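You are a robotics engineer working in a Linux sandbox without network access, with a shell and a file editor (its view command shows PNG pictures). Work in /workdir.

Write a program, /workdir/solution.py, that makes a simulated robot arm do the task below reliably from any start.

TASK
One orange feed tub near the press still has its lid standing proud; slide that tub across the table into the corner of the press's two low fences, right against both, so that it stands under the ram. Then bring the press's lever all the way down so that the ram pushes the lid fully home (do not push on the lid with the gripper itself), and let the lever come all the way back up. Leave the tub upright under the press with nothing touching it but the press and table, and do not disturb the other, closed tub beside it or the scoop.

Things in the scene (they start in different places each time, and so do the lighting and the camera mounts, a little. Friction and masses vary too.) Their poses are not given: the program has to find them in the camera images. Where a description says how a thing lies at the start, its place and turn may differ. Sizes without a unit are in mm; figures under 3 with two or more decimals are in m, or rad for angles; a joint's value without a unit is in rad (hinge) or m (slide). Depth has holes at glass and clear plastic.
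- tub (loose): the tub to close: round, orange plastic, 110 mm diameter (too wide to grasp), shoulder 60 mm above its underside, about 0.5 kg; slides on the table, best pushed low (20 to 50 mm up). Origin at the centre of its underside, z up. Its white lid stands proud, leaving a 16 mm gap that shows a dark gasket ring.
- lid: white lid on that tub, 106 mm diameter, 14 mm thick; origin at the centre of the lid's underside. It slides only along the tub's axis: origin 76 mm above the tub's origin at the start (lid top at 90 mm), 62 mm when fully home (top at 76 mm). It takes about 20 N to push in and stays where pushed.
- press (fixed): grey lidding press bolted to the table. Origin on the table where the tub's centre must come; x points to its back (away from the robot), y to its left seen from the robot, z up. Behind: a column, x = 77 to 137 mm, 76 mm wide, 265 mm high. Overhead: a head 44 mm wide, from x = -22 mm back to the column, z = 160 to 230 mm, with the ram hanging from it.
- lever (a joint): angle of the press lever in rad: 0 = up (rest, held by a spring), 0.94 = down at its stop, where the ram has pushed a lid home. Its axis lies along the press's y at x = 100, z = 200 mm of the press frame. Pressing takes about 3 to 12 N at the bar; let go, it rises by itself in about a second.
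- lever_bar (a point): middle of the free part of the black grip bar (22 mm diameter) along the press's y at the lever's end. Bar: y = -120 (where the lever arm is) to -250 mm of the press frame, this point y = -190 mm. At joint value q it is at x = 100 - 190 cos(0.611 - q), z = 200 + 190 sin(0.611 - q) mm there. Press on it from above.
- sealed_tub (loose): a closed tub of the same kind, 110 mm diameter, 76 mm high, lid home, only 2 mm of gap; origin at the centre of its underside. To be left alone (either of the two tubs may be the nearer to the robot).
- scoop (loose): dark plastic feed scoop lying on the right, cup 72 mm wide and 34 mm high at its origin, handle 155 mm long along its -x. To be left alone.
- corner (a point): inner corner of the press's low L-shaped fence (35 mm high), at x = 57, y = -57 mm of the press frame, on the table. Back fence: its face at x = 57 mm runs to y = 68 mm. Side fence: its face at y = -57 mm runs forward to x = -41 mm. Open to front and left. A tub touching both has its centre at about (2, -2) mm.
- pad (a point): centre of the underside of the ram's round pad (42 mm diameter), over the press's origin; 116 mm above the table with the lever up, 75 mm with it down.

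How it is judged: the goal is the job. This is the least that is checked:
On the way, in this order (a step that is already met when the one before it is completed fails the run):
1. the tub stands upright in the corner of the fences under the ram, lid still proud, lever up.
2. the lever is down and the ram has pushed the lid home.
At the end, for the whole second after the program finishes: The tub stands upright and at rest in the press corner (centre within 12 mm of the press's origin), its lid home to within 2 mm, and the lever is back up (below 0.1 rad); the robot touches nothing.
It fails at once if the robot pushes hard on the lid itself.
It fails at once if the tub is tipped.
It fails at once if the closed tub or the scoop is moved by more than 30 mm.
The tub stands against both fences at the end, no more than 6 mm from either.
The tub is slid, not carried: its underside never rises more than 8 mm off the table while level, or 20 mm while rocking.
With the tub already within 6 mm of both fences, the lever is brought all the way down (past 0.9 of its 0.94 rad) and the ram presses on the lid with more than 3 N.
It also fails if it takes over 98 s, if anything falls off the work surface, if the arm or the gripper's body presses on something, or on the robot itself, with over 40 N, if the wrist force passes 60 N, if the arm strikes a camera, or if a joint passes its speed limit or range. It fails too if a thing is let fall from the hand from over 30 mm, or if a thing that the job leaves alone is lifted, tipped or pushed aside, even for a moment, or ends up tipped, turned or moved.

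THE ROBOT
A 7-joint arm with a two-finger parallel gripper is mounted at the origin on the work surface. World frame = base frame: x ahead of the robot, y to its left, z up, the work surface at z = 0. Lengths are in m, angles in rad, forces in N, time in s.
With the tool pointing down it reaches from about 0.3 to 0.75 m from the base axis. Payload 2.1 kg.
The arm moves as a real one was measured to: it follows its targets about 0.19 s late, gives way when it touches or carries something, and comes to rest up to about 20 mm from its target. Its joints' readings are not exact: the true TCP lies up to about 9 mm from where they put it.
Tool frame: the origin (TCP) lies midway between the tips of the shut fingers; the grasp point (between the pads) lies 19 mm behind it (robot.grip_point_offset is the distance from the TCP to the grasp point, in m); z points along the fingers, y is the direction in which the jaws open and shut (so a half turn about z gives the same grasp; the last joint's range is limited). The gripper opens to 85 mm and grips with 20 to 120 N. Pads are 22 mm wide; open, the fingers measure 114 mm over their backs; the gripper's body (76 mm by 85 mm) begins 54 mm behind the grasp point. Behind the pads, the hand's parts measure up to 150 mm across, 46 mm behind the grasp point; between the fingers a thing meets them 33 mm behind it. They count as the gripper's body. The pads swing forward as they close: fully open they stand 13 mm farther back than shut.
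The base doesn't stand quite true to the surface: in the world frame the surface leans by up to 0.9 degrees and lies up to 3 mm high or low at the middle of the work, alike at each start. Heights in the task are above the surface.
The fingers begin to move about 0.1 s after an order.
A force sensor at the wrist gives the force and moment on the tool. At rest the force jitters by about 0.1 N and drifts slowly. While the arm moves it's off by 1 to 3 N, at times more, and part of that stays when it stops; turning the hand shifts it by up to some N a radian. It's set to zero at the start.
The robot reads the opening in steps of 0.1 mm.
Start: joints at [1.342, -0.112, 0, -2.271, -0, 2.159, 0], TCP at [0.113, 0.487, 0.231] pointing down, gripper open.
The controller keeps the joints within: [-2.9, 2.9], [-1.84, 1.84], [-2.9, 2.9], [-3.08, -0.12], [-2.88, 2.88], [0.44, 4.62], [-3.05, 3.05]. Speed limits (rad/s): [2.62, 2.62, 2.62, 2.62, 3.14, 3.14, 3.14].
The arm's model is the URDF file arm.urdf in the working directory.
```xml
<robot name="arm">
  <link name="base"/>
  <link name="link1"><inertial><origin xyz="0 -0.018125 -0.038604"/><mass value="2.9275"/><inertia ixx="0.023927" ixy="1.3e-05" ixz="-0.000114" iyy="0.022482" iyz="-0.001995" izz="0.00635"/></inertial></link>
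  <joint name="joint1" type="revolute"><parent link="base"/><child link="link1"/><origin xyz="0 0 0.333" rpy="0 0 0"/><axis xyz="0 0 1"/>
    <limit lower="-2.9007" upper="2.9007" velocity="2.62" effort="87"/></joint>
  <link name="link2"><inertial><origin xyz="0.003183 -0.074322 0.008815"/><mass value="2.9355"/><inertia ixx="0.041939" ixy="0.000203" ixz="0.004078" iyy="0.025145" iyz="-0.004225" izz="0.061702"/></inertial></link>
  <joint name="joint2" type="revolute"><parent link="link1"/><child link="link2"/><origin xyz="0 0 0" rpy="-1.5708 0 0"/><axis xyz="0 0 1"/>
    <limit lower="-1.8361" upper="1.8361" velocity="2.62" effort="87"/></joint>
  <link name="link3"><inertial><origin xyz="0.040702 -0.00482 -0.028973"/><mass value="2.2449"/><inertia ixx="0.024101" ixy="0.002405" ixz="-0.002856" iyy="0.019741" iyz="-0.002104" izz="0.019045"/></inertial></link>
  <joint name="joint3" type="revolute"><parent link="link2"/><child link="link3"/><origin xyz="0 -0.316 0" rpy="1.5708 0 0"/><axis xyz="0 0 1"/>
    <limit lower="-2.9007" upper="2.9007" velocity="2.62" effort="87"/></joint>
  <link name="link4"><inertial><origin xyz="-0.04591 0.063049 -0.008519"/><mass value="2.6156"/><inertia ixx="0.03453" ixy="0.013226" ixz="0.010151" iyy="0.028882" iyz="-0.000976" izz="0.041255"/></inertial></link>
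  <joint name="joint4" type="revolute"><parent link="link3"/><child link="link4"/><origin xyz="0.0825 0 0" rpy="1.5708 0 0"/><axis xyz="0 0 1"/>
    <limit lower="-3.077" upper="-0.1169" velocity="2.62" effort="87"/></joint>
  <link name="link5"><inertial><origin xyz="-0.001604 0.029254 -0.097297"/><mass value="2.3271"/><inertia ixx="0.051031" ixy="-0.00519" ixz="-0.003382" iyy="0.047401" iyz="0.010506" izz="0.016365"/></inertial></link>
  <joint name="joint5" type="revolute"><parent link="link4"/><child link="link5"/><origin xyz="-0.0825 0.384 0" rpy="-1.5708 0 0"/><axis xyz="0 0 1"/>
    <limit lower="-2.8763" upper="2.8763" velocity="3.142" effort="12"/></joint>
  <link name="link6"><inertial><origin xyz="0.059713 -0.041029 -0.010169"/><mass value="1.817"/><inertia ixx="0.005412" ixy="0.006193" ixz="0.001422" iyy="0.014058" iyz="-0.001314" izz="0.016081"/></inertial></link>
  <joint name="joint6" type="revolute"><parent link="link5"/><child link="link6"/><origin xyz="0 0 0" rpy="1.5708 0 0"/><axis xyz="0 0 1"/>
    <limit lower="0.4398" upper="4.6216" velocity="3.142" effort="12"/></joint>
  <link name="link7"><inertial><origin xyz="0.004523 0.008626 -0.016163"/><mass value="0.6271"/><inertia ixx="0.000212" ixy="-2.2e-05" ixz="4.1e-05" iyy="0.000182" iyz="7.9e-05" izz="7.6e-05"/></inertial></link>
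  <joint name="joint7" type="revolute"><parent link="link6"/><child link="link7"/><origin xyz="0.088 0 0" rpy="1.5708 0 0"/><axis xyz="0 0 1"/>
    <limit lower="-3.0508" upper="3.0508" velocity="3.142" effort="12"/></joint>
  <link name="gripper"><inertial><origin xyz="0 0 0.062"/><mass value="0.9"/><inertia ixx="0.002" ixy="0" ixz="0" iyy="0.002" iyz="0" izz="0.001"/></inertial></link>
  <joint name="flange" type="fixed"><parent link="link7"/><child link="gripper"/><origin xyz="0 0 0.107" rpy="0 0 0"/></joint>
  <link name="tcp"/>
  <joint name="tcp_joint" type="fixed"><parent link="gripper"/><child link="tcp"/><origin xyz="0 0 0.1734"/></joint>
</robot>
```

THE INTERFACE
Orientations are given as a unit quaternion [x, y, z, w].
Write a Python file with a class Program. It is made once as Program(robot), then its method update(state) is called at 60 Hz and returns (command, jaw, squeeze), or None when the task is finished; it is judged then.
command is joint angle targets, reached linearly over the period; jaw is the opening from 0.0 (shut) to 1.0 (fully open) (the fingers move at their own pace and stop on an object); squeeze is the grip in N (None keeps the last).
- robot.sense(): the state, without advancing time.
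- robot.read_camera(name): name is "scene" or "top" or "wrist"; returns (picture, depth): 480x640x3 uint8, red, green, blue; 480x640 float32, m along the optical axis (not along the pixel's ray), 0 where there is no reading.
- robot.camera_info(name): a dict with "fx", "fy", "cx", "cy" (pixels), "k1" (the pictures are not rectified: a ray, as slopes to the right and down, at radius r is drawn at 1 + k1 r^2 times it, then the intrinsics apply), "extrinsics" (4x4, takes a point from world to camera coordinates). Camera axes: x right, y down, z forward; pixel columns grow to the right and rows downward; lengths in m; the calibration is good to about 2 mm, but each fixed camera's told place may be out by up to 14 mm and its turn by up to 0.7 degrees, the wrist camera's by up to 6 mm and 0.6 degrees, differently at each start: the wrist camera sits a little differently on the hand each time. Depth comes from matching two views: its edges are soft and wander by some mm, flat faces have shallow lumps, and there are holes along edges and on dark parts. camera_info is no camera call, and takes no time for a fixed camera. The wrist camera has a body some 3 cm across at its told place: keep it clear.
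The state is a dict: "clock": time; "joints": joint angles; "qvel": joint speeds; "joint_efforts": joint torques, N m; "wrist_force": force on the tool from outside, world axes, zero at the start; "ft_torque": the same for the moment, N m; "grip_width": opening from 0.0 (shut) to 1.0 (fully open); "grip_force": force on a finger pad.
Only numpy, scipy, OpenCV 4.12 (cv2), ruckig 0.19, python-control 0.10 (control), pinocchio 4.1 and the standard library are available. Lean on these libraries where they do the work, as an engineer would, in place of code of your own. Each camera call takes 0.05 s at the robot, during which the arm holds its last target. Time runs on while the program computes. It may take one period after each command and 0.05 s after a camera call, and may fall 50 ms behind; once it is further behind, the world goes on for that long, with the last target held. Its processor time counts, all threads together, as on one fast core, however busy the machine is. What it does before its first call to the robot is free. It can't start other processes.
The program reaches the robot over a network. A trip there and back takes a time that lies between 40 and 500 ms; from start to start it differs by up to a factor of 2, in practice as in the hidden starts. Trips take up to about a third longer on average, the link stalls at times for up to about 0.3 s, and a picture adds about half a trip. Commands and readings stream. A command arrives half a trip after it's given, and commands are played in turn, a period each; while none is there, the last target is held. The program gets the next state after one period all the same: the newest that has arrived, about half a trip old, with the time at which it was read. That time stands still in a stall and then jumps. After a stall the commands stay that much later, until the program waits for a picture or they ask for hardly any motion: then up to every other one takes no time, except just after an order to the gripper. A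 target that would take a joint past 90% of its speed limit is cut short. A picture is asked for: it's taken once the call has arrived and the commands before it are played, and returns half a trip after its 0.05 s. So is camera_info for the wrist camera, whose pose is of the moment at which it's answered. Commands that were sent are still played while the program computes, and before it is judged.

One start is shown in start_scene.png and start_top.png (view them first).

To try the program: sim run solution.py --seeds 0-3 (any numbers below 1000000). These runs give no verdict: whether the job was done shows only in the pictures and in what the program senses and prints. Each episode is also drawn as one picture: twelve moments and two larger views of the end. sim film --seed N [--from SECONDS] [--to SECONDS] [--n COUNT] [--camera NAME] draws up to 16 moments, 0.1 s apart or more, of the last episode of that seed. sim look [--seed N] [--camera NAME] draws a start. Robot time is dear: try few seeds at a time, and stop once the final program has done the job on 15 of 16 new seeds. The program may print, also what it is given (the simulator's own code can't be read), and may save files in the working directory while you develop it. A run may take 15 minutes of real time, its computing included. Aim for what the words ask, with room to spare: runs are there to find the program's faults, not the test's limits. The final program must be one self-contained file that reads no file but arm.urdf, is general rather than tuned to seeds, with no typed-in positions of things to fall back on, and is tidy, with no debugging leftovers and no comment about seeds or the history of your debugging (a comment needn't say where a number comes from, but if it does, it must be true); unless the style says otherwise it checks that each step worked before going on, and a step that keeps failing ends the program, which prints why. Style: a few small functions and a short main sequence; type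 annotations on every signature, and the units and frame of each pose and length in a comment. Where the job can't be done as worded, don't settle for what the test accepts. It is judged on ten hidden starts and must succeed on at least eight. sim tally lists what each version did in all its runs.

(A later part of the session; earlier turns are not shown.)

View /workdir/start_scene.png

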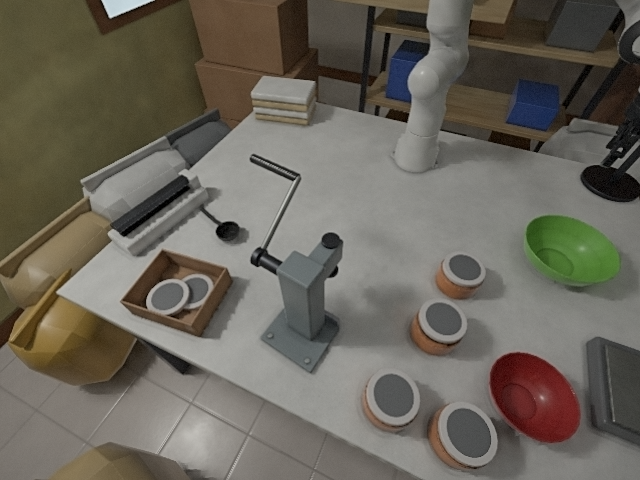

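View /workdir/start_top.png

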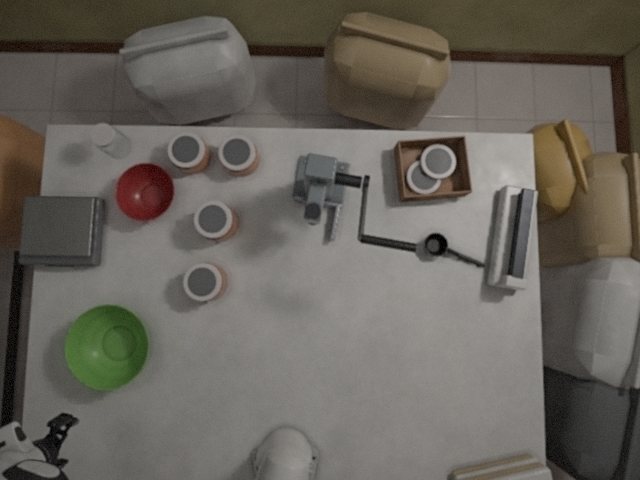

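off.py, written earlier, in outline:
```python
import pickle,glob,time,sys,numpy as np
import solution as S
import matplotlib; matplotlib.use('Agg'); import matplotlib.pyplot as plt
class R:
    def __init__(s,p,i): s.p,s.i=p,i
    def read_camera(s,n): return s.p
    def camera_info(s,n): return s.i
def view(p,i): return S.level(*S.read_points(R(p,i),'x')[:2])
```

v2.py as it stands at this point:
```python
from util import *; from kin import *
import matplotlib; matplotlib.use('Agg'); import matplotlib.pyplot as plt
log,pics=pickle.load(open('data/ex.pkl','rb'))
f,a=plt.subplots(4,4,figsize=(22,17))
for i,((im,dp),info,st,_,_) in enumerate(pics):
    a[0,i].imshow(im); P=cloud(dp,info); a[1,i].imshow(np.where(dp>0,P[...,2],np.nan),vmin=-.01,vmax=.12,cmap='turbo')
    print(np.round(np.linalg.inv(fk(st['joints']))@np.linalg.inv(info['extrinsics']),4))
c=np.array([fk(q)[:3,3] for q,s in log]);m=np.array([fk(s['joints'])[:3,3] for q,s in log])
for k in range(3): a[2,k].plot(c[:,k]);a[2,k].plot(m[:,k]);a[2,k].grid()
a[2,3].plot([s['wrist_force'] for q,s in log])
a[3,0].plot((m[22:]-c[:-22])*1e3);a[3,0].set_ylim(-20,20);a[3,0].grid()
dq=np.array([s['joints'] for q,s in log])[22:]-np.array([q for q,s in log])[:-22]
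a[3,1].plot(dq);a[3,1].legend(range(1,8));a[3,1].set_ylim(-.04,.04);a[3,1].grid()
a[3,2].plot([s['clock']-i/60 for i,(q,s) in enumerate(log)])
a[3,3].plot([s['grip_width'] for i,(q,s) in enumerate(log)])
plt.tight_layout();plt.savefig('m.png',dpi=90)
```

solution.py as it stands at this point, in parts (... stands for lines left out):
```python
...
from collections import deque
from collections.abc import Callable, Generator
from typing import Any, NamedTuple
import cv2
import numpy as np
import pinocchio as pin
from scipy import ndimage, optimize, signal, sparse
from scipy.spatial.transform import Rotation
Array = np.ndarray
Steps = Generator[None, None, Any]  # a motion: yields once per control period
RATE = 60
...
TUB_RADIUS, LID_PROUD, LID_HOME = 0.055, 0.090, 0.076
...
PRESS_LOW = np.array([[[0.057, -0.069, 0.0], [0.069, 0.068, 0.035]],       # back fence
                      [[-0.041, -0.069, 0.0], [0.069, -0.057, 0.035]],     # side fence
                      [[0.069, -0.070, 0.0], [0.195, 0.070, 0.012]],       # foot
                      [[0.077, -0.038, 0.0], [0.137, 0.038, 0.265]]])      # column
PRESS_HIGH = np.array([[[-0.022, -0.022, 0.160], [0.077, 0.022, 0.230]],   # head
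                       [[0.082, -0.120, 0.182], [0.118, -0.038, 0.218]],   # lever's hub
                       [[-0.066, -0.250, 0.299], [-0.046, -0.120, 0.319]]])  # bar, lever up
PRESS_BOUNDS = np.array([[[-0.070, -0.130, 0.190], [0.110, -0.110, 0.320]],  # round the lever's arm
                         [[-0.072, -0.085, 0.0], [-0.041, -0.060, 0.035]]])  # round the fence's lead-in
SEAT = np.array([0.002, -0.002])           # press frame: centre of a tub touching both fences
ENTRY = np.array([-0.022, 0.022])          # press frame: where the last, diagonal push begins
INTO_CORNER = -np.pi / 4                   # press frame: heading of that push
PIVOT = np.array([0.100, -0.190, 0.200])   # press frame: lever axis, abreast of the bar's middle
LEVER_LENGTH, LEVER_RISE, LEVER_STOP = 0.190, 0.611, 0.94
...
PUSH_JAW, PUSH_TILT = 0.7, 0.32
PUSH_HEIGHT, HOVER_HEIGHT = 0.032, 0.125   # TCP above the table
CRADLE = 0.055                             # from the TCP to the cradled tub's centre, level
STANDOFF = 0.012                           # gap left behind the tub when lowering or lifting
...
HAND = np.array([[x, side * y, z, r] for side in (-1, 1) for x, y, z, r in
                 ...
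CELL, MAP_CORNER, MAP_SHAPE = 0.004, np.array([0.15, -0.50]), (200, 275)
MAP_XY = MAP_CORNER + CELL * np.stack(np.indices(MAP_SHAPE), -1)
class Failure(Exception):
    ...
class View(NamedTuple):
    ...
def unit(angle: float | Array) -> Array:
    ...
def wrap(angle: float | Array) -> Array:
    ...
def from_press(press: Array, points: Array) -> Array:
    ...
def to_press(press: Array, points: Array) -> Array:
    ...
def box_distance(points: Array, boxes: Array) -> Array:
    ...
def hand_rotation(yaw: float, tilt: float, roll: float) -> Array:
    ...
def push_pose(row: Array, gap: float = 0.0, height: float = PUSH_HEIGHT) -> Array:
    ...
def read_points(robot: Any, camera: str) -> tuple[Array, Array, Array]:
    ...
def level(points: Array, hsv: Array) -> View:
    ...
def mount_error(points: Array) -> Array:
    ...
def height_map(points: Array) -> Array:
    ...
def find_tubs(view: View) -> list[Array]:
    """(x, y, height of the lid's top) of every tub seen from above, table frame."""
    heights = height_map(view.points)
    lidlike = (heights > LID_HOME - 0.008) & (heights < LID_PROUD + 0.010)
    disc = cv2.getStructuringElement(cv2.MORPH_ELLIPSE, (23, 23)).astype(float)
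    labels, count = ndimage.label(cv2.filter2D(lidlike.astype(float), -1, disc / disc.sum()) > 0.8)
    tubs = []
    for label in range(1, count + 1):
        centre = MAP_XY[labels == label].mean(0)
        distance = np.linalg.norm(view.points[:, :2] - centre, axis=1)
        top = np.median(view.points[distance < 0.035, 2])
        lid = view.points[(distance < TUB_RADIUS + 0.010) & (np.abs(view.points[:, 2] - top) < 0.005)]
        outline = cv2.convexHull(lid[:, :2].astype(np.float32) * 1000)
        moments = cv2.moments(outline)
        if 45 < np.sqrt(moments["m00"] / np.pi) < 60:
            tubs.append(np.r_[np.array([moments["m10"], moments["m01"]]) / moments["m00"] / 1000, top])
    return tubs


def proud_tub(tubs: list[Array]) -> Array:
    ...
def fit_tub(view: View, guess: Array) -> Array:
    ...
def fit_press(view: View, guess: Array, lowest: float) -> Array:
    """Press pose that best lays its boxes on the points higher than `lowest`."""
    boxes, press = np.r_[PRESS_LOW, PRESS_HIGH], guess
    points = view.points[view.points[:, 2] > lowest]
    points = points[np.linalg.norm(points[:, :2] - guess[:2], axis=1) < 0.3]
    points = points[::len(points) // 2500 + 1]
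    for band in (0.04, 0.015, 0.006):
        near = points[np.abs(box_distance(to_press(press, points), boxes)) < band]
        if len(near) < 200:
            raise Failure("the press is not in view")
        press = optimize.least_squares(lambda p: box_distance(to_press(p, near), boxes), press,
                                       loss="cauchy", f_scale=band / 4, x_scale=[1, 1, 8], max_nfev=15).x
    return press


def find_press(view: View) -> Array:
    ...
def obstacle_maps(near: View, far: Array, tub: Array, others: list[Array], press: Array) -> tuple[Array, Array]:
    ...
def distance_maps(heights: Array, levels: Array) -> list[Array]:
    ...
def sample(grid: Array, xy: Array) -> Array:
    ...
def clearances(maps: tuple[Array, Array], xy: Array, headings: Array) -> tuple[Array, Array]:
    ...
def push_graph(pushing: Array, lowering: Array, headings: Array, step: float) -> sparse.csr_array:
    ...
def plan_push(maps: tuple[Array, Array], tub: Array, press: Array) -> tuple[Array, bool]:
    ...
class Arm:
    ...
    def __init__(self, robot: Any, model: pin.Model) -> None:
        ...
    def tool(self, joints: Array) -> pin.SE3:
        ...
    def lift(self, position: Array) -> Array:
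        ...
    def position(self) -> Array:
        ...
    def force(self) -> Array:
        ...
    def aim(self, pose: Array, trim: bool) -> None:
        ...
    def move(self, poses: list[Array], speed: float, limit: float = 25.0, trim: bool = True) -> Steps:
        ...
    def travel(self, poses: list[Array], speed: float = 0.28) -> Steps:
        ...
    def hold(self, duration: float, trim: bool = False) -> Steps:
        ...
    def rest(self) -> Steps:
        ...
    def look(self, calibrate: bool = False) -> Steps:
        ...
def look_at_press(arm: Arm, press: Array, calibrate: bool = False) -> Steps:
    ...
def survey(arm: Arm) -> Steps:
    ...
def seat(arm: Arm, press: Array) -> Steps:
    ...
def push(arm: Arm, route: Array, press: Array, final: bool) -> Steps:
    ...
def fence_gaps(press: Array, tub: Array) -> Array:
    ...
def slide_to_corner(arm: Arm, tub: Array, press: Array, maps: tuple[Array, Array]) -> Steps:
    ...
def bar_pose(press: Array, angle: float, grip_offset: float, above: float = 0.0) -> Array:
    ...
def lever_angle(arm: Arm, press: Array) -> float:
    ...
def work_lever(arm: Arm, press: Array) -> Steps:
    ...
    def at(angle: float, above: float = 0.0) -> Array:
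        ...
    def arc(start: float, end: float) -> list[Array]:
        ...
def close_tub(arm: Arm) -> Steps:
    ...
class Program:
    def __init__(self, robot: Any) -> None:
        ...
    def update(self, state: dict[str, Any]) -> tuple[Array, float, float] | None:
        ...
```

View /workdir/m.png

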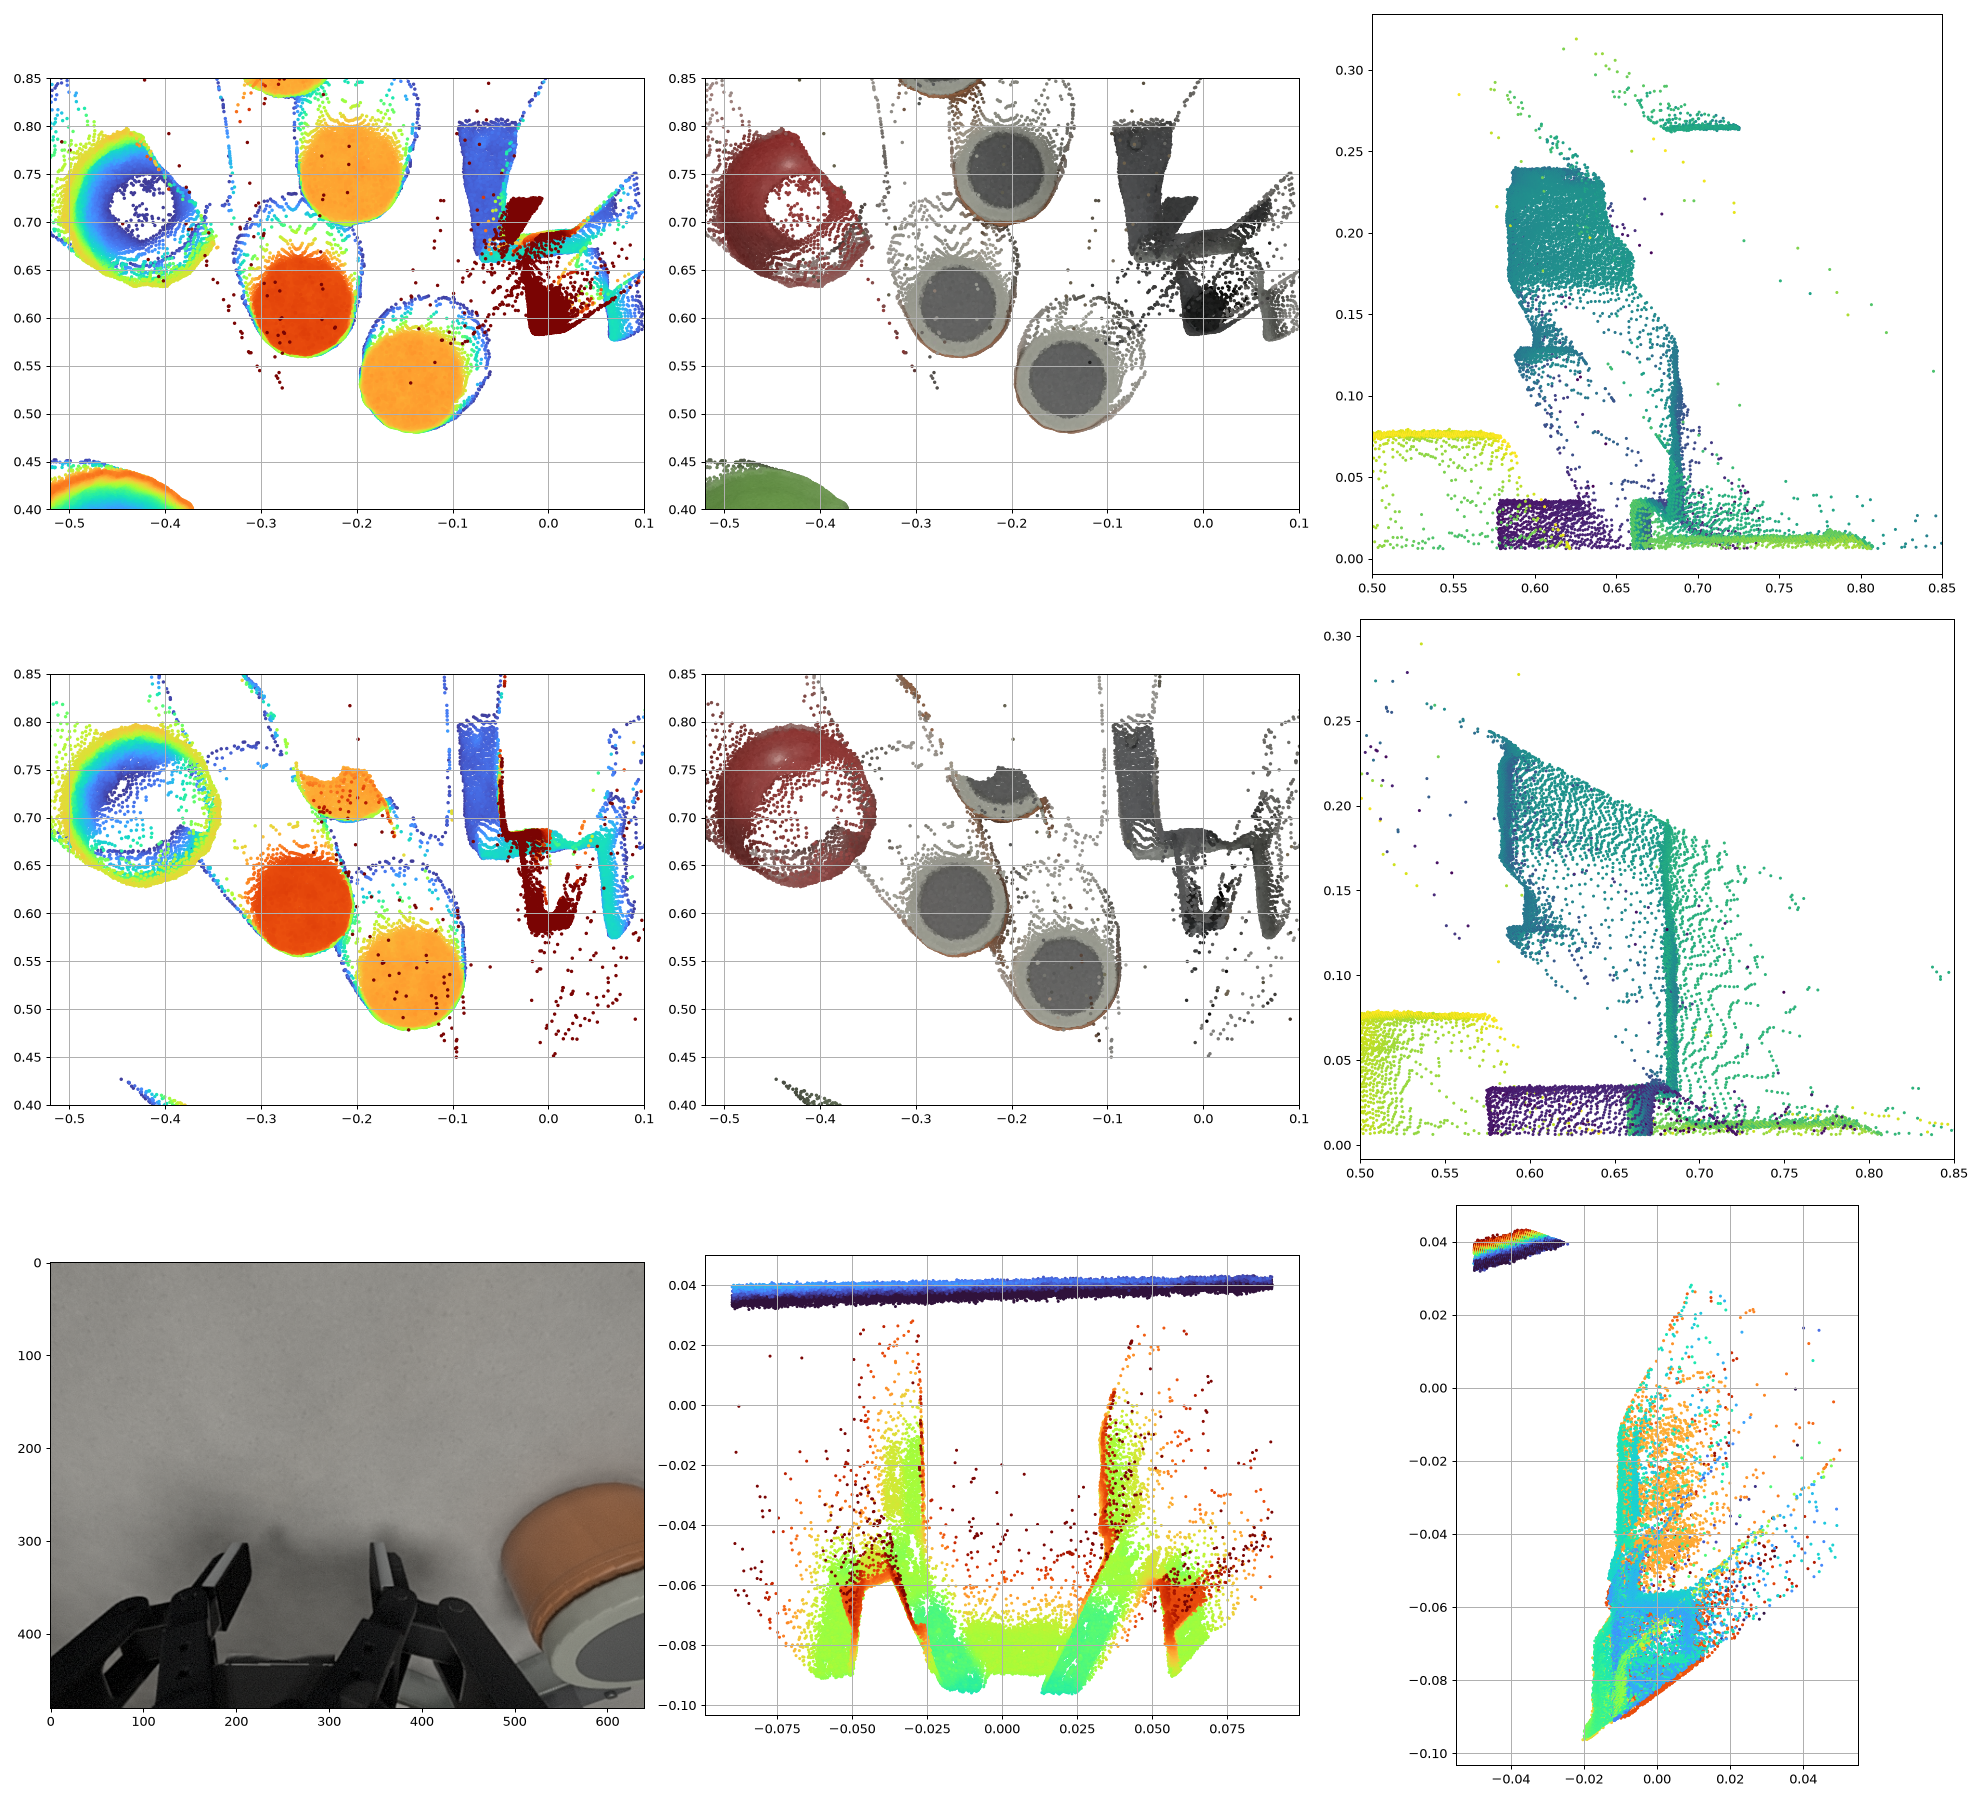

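```bash
cd /workdir; export OMP_NUM_THREADS=1 OPENBLAS_NUM_THREADS=1
sed 's/^        if 45 < np.sqrt/        print(round(np.sqrt(moments["m00"] \/ np.pi),1),centre.round(3),round(top,4))\n&/' solution.py > dbg.py
python3 - <<'E'
import off,pickle,dbg,numpy as np,kin
for i in (0,1,2):
    d=pickle.load(open(f'data/s00{i}.pkl','rb')); print(i); dbg.find_tubs(off.view(*d['top']))
log,pics=pickle.load(open('data/ex.pkl','rb'))
S=off.S
for p in pics[:3]:
    v=off.view(p[0],p[1]); print(np.round(dbg.find_tubs(v),4))
    for g in ([.61,.255],[.535,.14]):
        try: print('wall',S.fit_tub(v,np.array(g)).round(4))
        except S.Failure as e: print(e)
    try: print('press',S.fit_press(v,np.array([.59,.025,.1]),.015))
    except S.Failure as e: print(e)
    T=kin.fk(p[2]['joints']); pts=S.read_points(off.R(p[0],p[1]),'')[0]; print('mount',S.mount_error((pts-T[:3,3])@T[:3,:3]))
E
```

```text
0
42.9 [0.492 0.215] 0.0776
44.8 [0.619 0.276] 0.0903
43.5 [0.852 0.139] 0.0771
45.2 [0.881 0.276] 0.0777
1
44.3 [0.511 0.173] 0.073
45.6 [0.59  0.285] 0.0879
43.7 [0.732 0.237] 0.0758
45.6 [0.859 0.307] 0.0751
2
44.6 [0.5   0.184] 0.0758
45.1 [0.652 0.259] 0.09
45.5 [0.839 0.169] 0.0759
47.3 [0.868 0.336] 0.0746
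50.3 [0.539 0.14 ] 0.0769
49.4 [0.614 0.255] 0.0903
49.9 [0.752 0.205] 0.0764
[[0.5361 0.1415 0.0769]
 [0.6139 0.2553 0.0903]
 [0.7527 0.2055 0.0764]]
the tub is not where it should be
the tub is not where it should be
press [0.60602576 0.03793062 0.12517844]
mount [-0.00090286 -0.00174035  0.        ]
50.5 [0.533 0.143] 0.0765
50.2 [0.61  0.256] 0.0904
[[0.5337 0.1433 0.0765]
 [0.6107 0.2572 0.0904]]
wall [0.6137 0.2587 0.0905]
wall [0.536  0.1445 0.0764]
press [ 0.610213   -0.0033932   0.12170292]
mount [-0.0008596  -0.00158789  0.        ]
[]
the tub is not where it should be
wall [0.5302 0.1477 0.0763]
the press is not in view
mount [-0.00094552 -0.00149498  0.        ]
```

```bash
cd /workdir; export OMP_NUM_THREADS=1 OPENBLAS_NUM_THREADS=1
python3 - <<'E'
import re
s=open('solution.py').read()
s=s.replace('if 45 < np.sqrt','if 38 < np.sqrt')
s=s.replace('''    boxes, press = np.r_[PRESS_LOW, PRESS_HIGH], guess
''','''    boxes = np.r_[PRESS_LOW, PRESS_HIGH]
''')
s=s.replace('''    for band in (0.04, 0.015, 0.006):
''','''    shifts = np.arange(-0.048, 0.05, 0.008)
    press = min((guess + [x, y, 0] for x in shifts for y in shifts),
                key=lambda p: np.abs(box_distance(to_press(p, points[::6]), boxes)).clip(max=0.015).sum())
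    for band in (0.02, 0.006):
''')
open('solution.py','w').write(s)
E
python3 off.py; python3 - <<'E'
import off,pickle,numpy as np,kin
from off import plt,S
log,pics=pickle.load(open('data/ex.pkl','rb'))
f,a=plt.subplots(2,3,figsize=(20,13))
for i,p in enumerate(pics[:3]):
    v=off.view(p[0],p[1])
    if i<2: print('press',S.fit_press(v,np.array([.59,.025,.1]),.015))
    T=kin.fk(p[2]['joints']); pts=S.read_points(off.R(p[0],p[1]),'')[0]; l=(pts-T[:3,3])@T[:3,:3]
    l=l[(abs(l[:,2]+.027)<.012)&(abs(l[:,0])<.03)&(abs(l[:,1])<.07)]; a[0,i].scatter(l[:,1],l[:,0],c=l[:,2],s=3);a[0,i].set_aspect(1);a[0,i].grid()
    c=S.fit_tub(v,np.array([.535,.142])) if i else np.array([.536,.1415]); r=np.linalg.norm(v.points[:,:2]-c[:2],axis=1);k=r<.07
    a[1,i].scatter(r[k],v.points[k,2],c=v.orange[k],s=2);a[1,i].grid()
plt.tight_layout();plt.savefig('m2.png',dpi=80)
E
```

View /workdir/m.png

View /workdir/m2.png

```text
data/s000.pkl 0.32 [78. 90. 77. 78.] [ 0.63  -0.08  -0.091]  [t0.46 low 33 push 25 h0 -65]
data/s001.pkl 0.28 [73. 88. 76. 75.] [0.591 0.035 0.083] there is no free way to slide the tub to the press
data/s002.pkl 0.31 [76. 90. 76. 75.] [ 0.618 -0.136 -0.084]  [t0.52 low 28 push 21 h0 -80]
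data/s003.pkl 0.33 [76. 91. 75. 77.] [ 0.597 -0.104  0.157]  [t0.49 low 36 push 20 h0 -96]
data/s004.pkl 0.27 [76. 90. 76. 75.] [ 0.653 -0.021  0.013]  [t0.45 low 52 push 23 h0 -89]
data/s005.pkl 0.30 [89. 75. 75. 74.] [ 0.623 -0.052 -0.01 ]  [t0.44 low 38 push 30 h0 -61]
data/s006.pkl 0.30 [90. 75. 76. 77.] [ 0.638 -0.049 -0.024] there is no free way to slide the tub to the press
data/s007.pkl 0.25 [78. 91. 77. 79.] [ 0.644 -0.091 -0.15 ]  [t0.44 low 41 push 26 h0 -84]
data/s008.pkl 0.27 [89. 75. 77. 76.] [ 0.605 -0.04  -0.018]  [t0.42 low 33 push 21 h0 -46]
data/s009.pkl 0.30 [89. 77. 77. 77.] [ 0.633 -0.104  0.004]  [t0.48 low 28 push 24 h0 -75]
data/s010.pkl 0.33 [75. 90. 75. 75.] [ 0.626 -0.087 -0.121]  [t0.48 low 45 push 22 h0 -67]
data/s011.pkl 0.26 [90. 76. 75. 75.] [ 0.601 -0.08  -0.17 ]  [t0.48 low 32 push 20 h0 -70]
data/s012.pkl 0.30 [80. 91. 74. 75.] [ 0.601  0.045 -0.083] there is no free way to slide the tub to the press
data/s013.pkl 0.27 [77. 88. 77. 76.] [ 0.668 -0.035  0.034]  [t0.50 low 24 push 27 h0 -88]
data/s014.pkl 0.30 [90. 75. 77. 78.] [ 0.656 -0.041  0.044]  [t0.47 low 29 push 21 h0 -57]
data/s015.pkl 0.26 [92. 78. 76. 77.] [ 0.64  -0.009 -0.156]  [t0.41 low 41 push 21 h0 -54]
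data/s016.pkl 0.24 [90. 77. 77. 77.] [ 0.628 -0.144  0.007]  [t0.46 low 37 push 22 h0 -120]
data/s017.pkl 0.33 [91. 77. 77. 78.] [ 0.62  -0.057 -0.013]  [t0.54 low 95 push 26 h0 -61]
data/s018.pkl 0.25 [91. 75. 77. 76.] [ 0.65   0.    -0.066] there is no free way to slide the tub to the press
data/s019.pkl 0.27 [89. 75. 76. 75.] [ 0.628  0.01  -0.035]  [t0.43 low 48 push 26 h0 -92]
press [ 0.61104932 -0.00557     0.12247854]
press [ 0.610213   -0.0033932   0.12170292]
```

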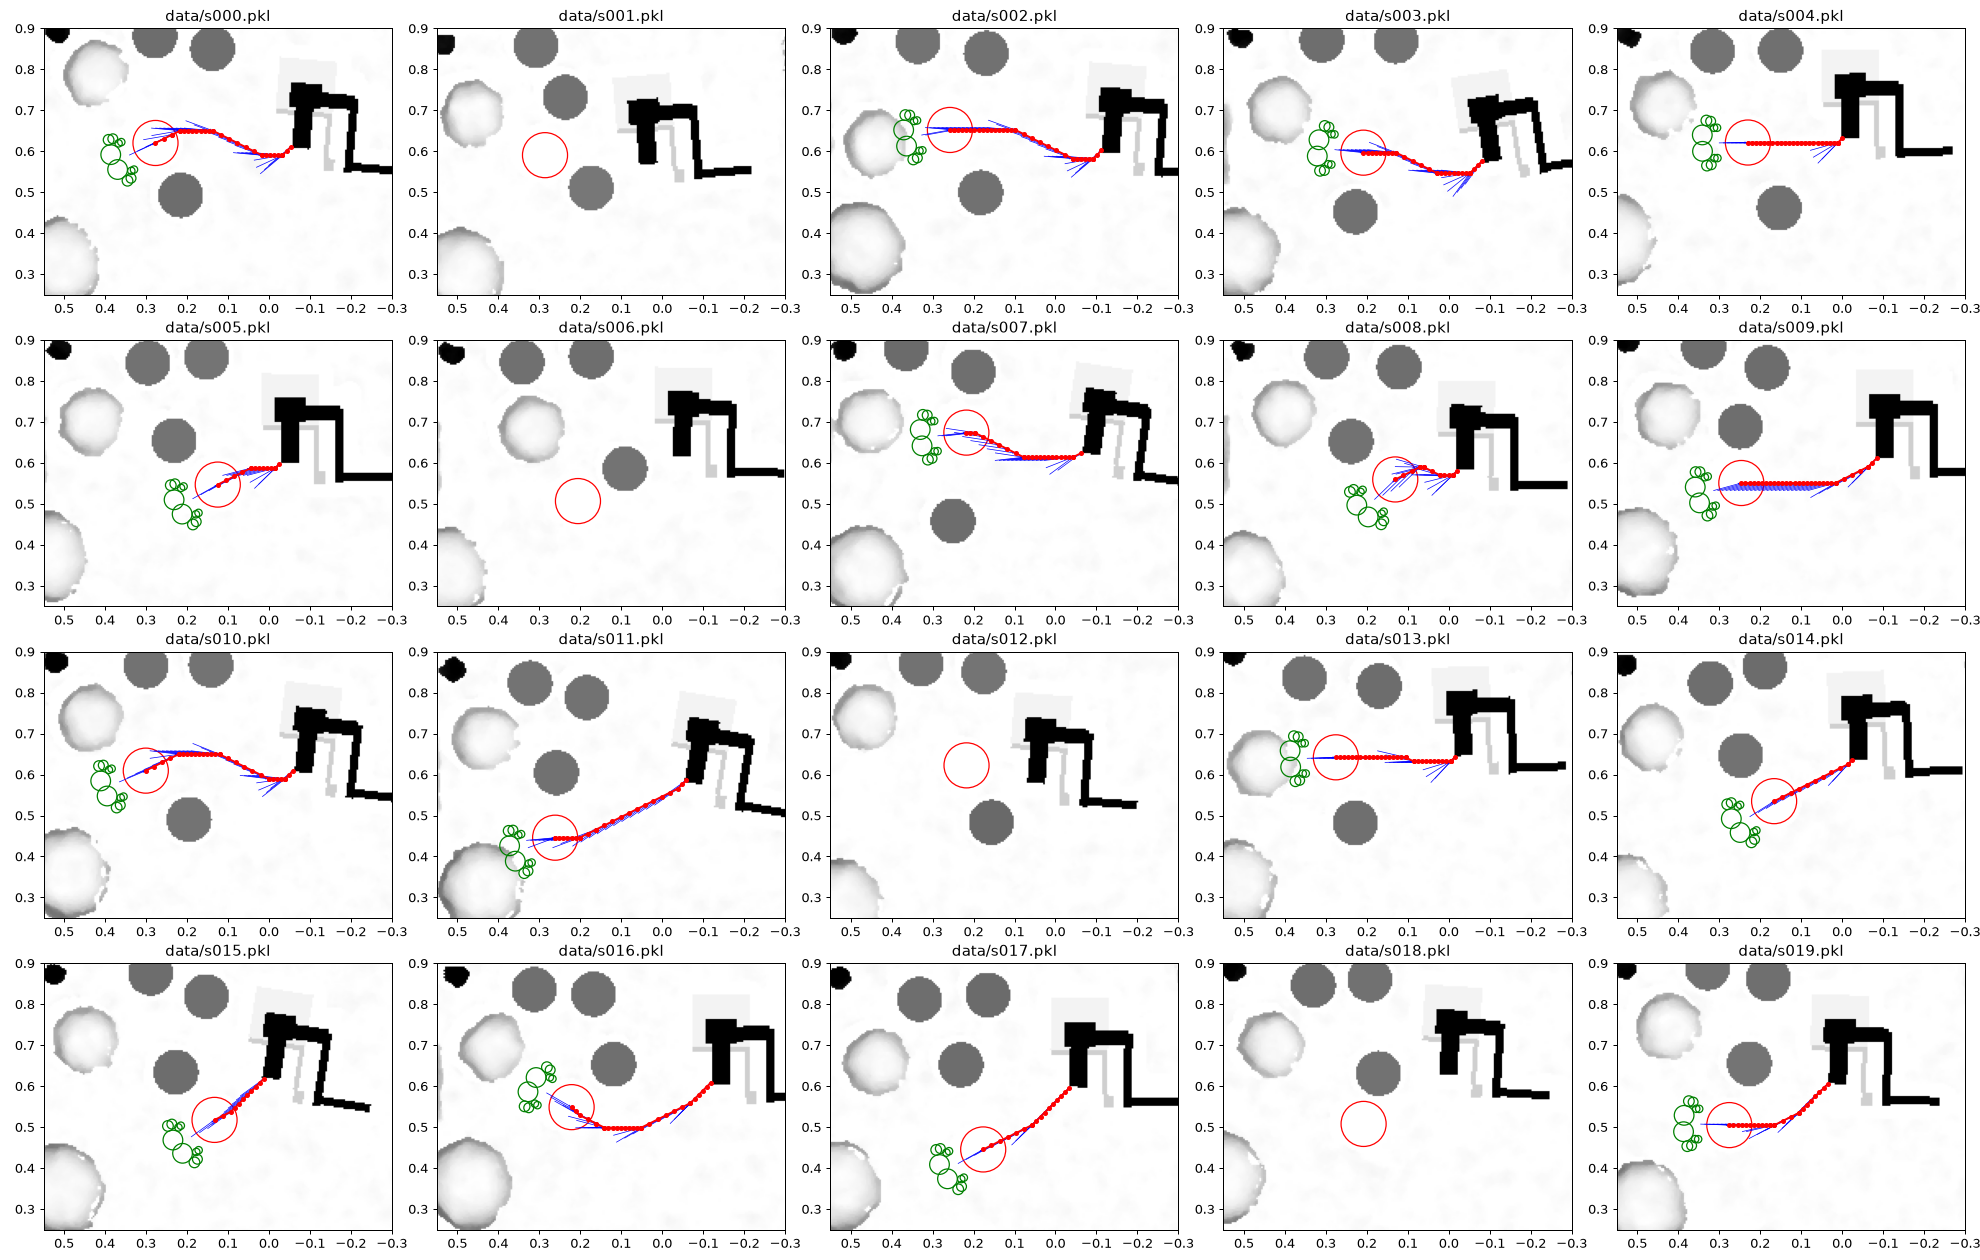

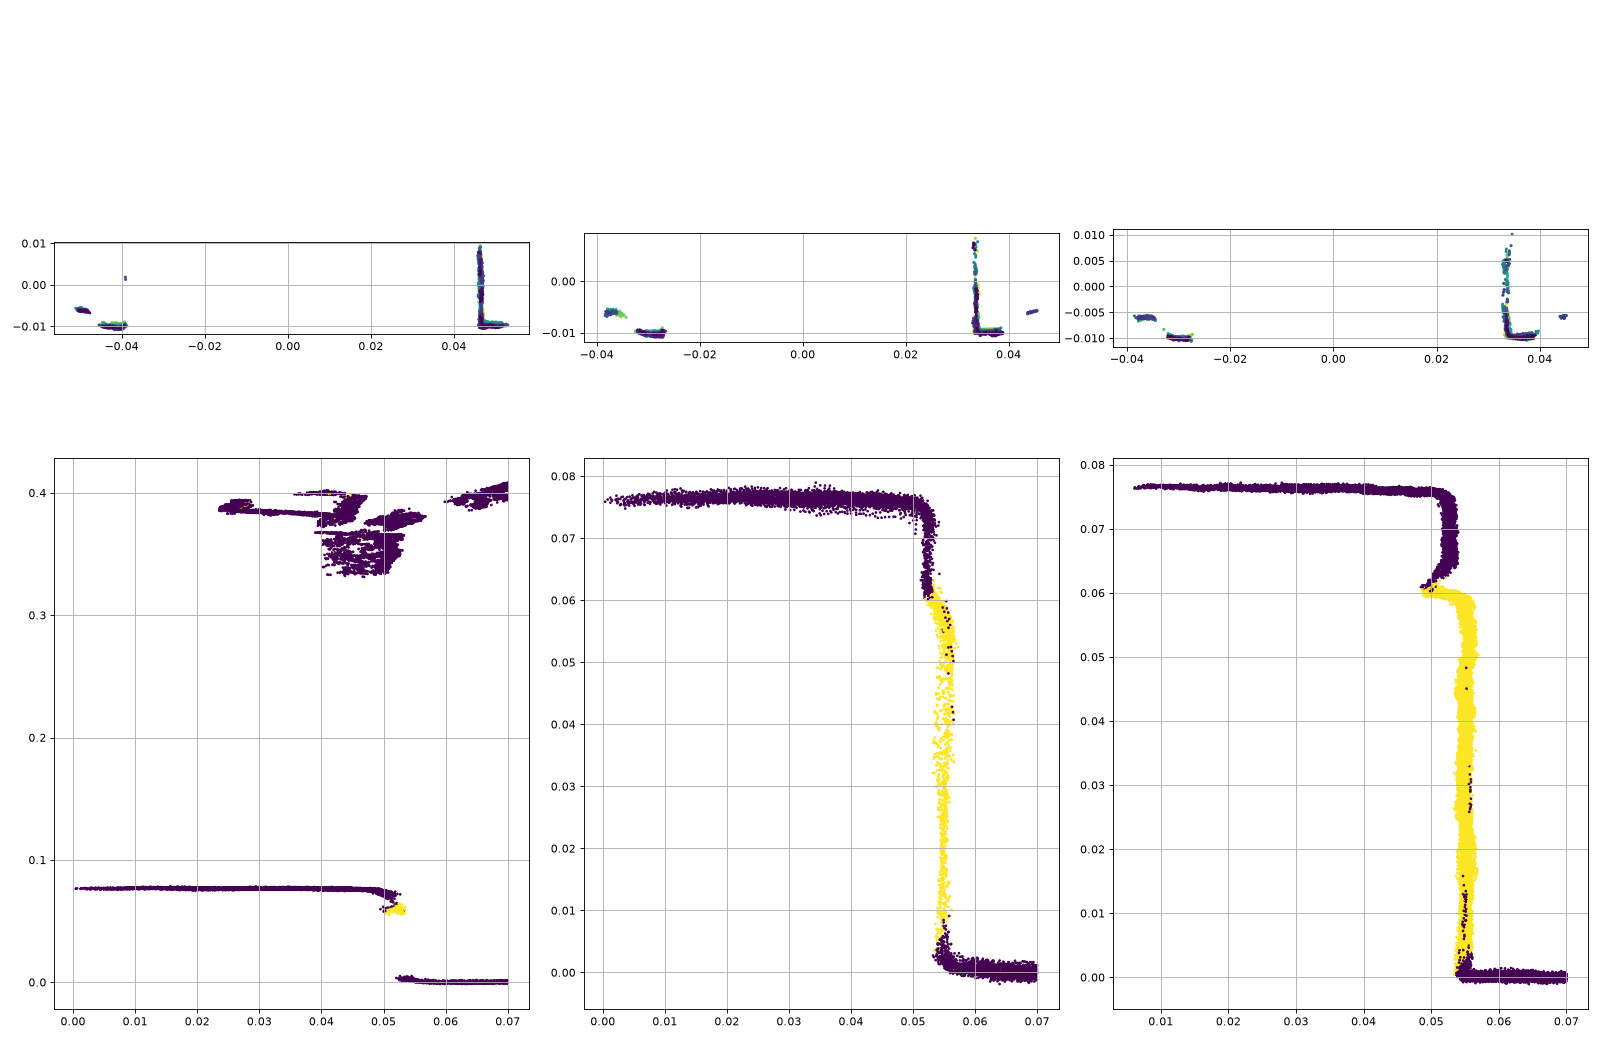

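```bash
cd /workdir; export OMP_NUM_THREADS=1 OPENBLAS_NUM_THREADS=1
python3 - <<'E'
import off,pickle,numpy as np,kin,util
from off import plt,S
f,a=plt.subplots(3,4,figsize=(22,16))
for n,i in enumerate((1,6,12,18)):
    d=pickle.load(open(f'data/s{i:03d}.pkl','rb'))
    v=off.view(*d['top']); tubs=S.find_tubs(v); tub=S.proud_tub(tubs); press=S.find_press(v)
    maps=S.obstacle_maps(v,v.points,tub,[x for x in tubs if x is not tub],press)
    h=press[2]+S.INTO_CORNER+np.arange(24)*np.pi/12
    pu,lo=S.clearances(maps,np.array([tub[:2],S.from_press(press,S.ENTRY)]),h)
    print(i,(lo[0]*1e3).round(),(pu[1]*1e3).round(),sep='\n')
    pu,lo=S.clearances(maps,S.MAP_XY[::2,::2],h); a[0,n].imshow(pu.max(-1)[::-1,::-1],vmin=0,vmax=.03)
log,pics=pickle.load(open('data/ex.pkl','rb'))
for i,p in enumerate(pics[:2]):
    v=off.view(p[0],p[1]); P,c=util.level(util.cloud(p[0][1],p[1]),p[0][1]); P=P[p[0][1]>.2]
    for j,pts in enumerate((v.points,P)):
        pts=pts[pts[:,2]<.12]
        a[1+i,j].imshow(S.height_map(pts)[::-1,::-1][:130,:150],vmin=0,vmax=.1,cmap='turbo')
        k=(abs(pts[:,0]-.71)<.01)&(pts[:,1]>.3)&(pts[:,1]<.55);a[1+i,2+j].scatter(pts[k,1],pts[k,2],s=3);a[1+i,2+j].grid()
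plt.tight_layout();plt.savefig('m2.png',dpi=80)
E
```

View /workdir/m2.png

```text
1
[29. 29. 15.  5. -9. -9. -2. -5. -9. -6.  4. -0. -2.  7.  0. -0. -0.  0.
  0. 29. 29. 29. 29. 29.]
[ -9.  -8.   6.  16.  20.  13.  -5. -41. -70. -70. -70. -60. -39.  -0.
  -0.  -0.  -0.  -0.  -4.   2.  -9.  -8.   2.  -2.]
6
[30. 30. 30. 30. 30. 30. 30. 17.  6. -9. -9. -2. -4. -9. -6.  0.  0.  0.
  0. 30. 30. 30. 30. 30.]
[ -9.  -9.   4.  12.  12.  11.  -6. -43. -70. -70. -70. -61. -36.  -0.
  -0.  -0.  -0. -13.  -2.  -9.  -9.  -9.  -1.  -9.]
12
[ 34.  13.   0.  -1.   1.  15.   0.  -0. -23. -30. -30. -35. -30.  -2.
   0.   0.   0.   0.   0.   0.  43.  43.  43.  43.]
[  1.   2.  -9.  -8.  -0.  12.  -5. -41. -70. -70. -70. -59. -38. -48.
  -0.  -0.  -0.  -0.  -5.  11.  11.  -0.  -7.  -9.]
18
[19. 19. 19. 19. 19. 19. 19. 19. 19. 19.  3. -4. -9. -9. -5. -0. -0. -0.
  0. 16. 19. 19. 19. 19.]
[  0.   9.  25.  25.  23.  11.  -5. -42. -70. -70. -70. -59. -38. -48.
  -0.  -0.  -0.  -0.  -4.  -0.   3.  15.   7.   0.]
```

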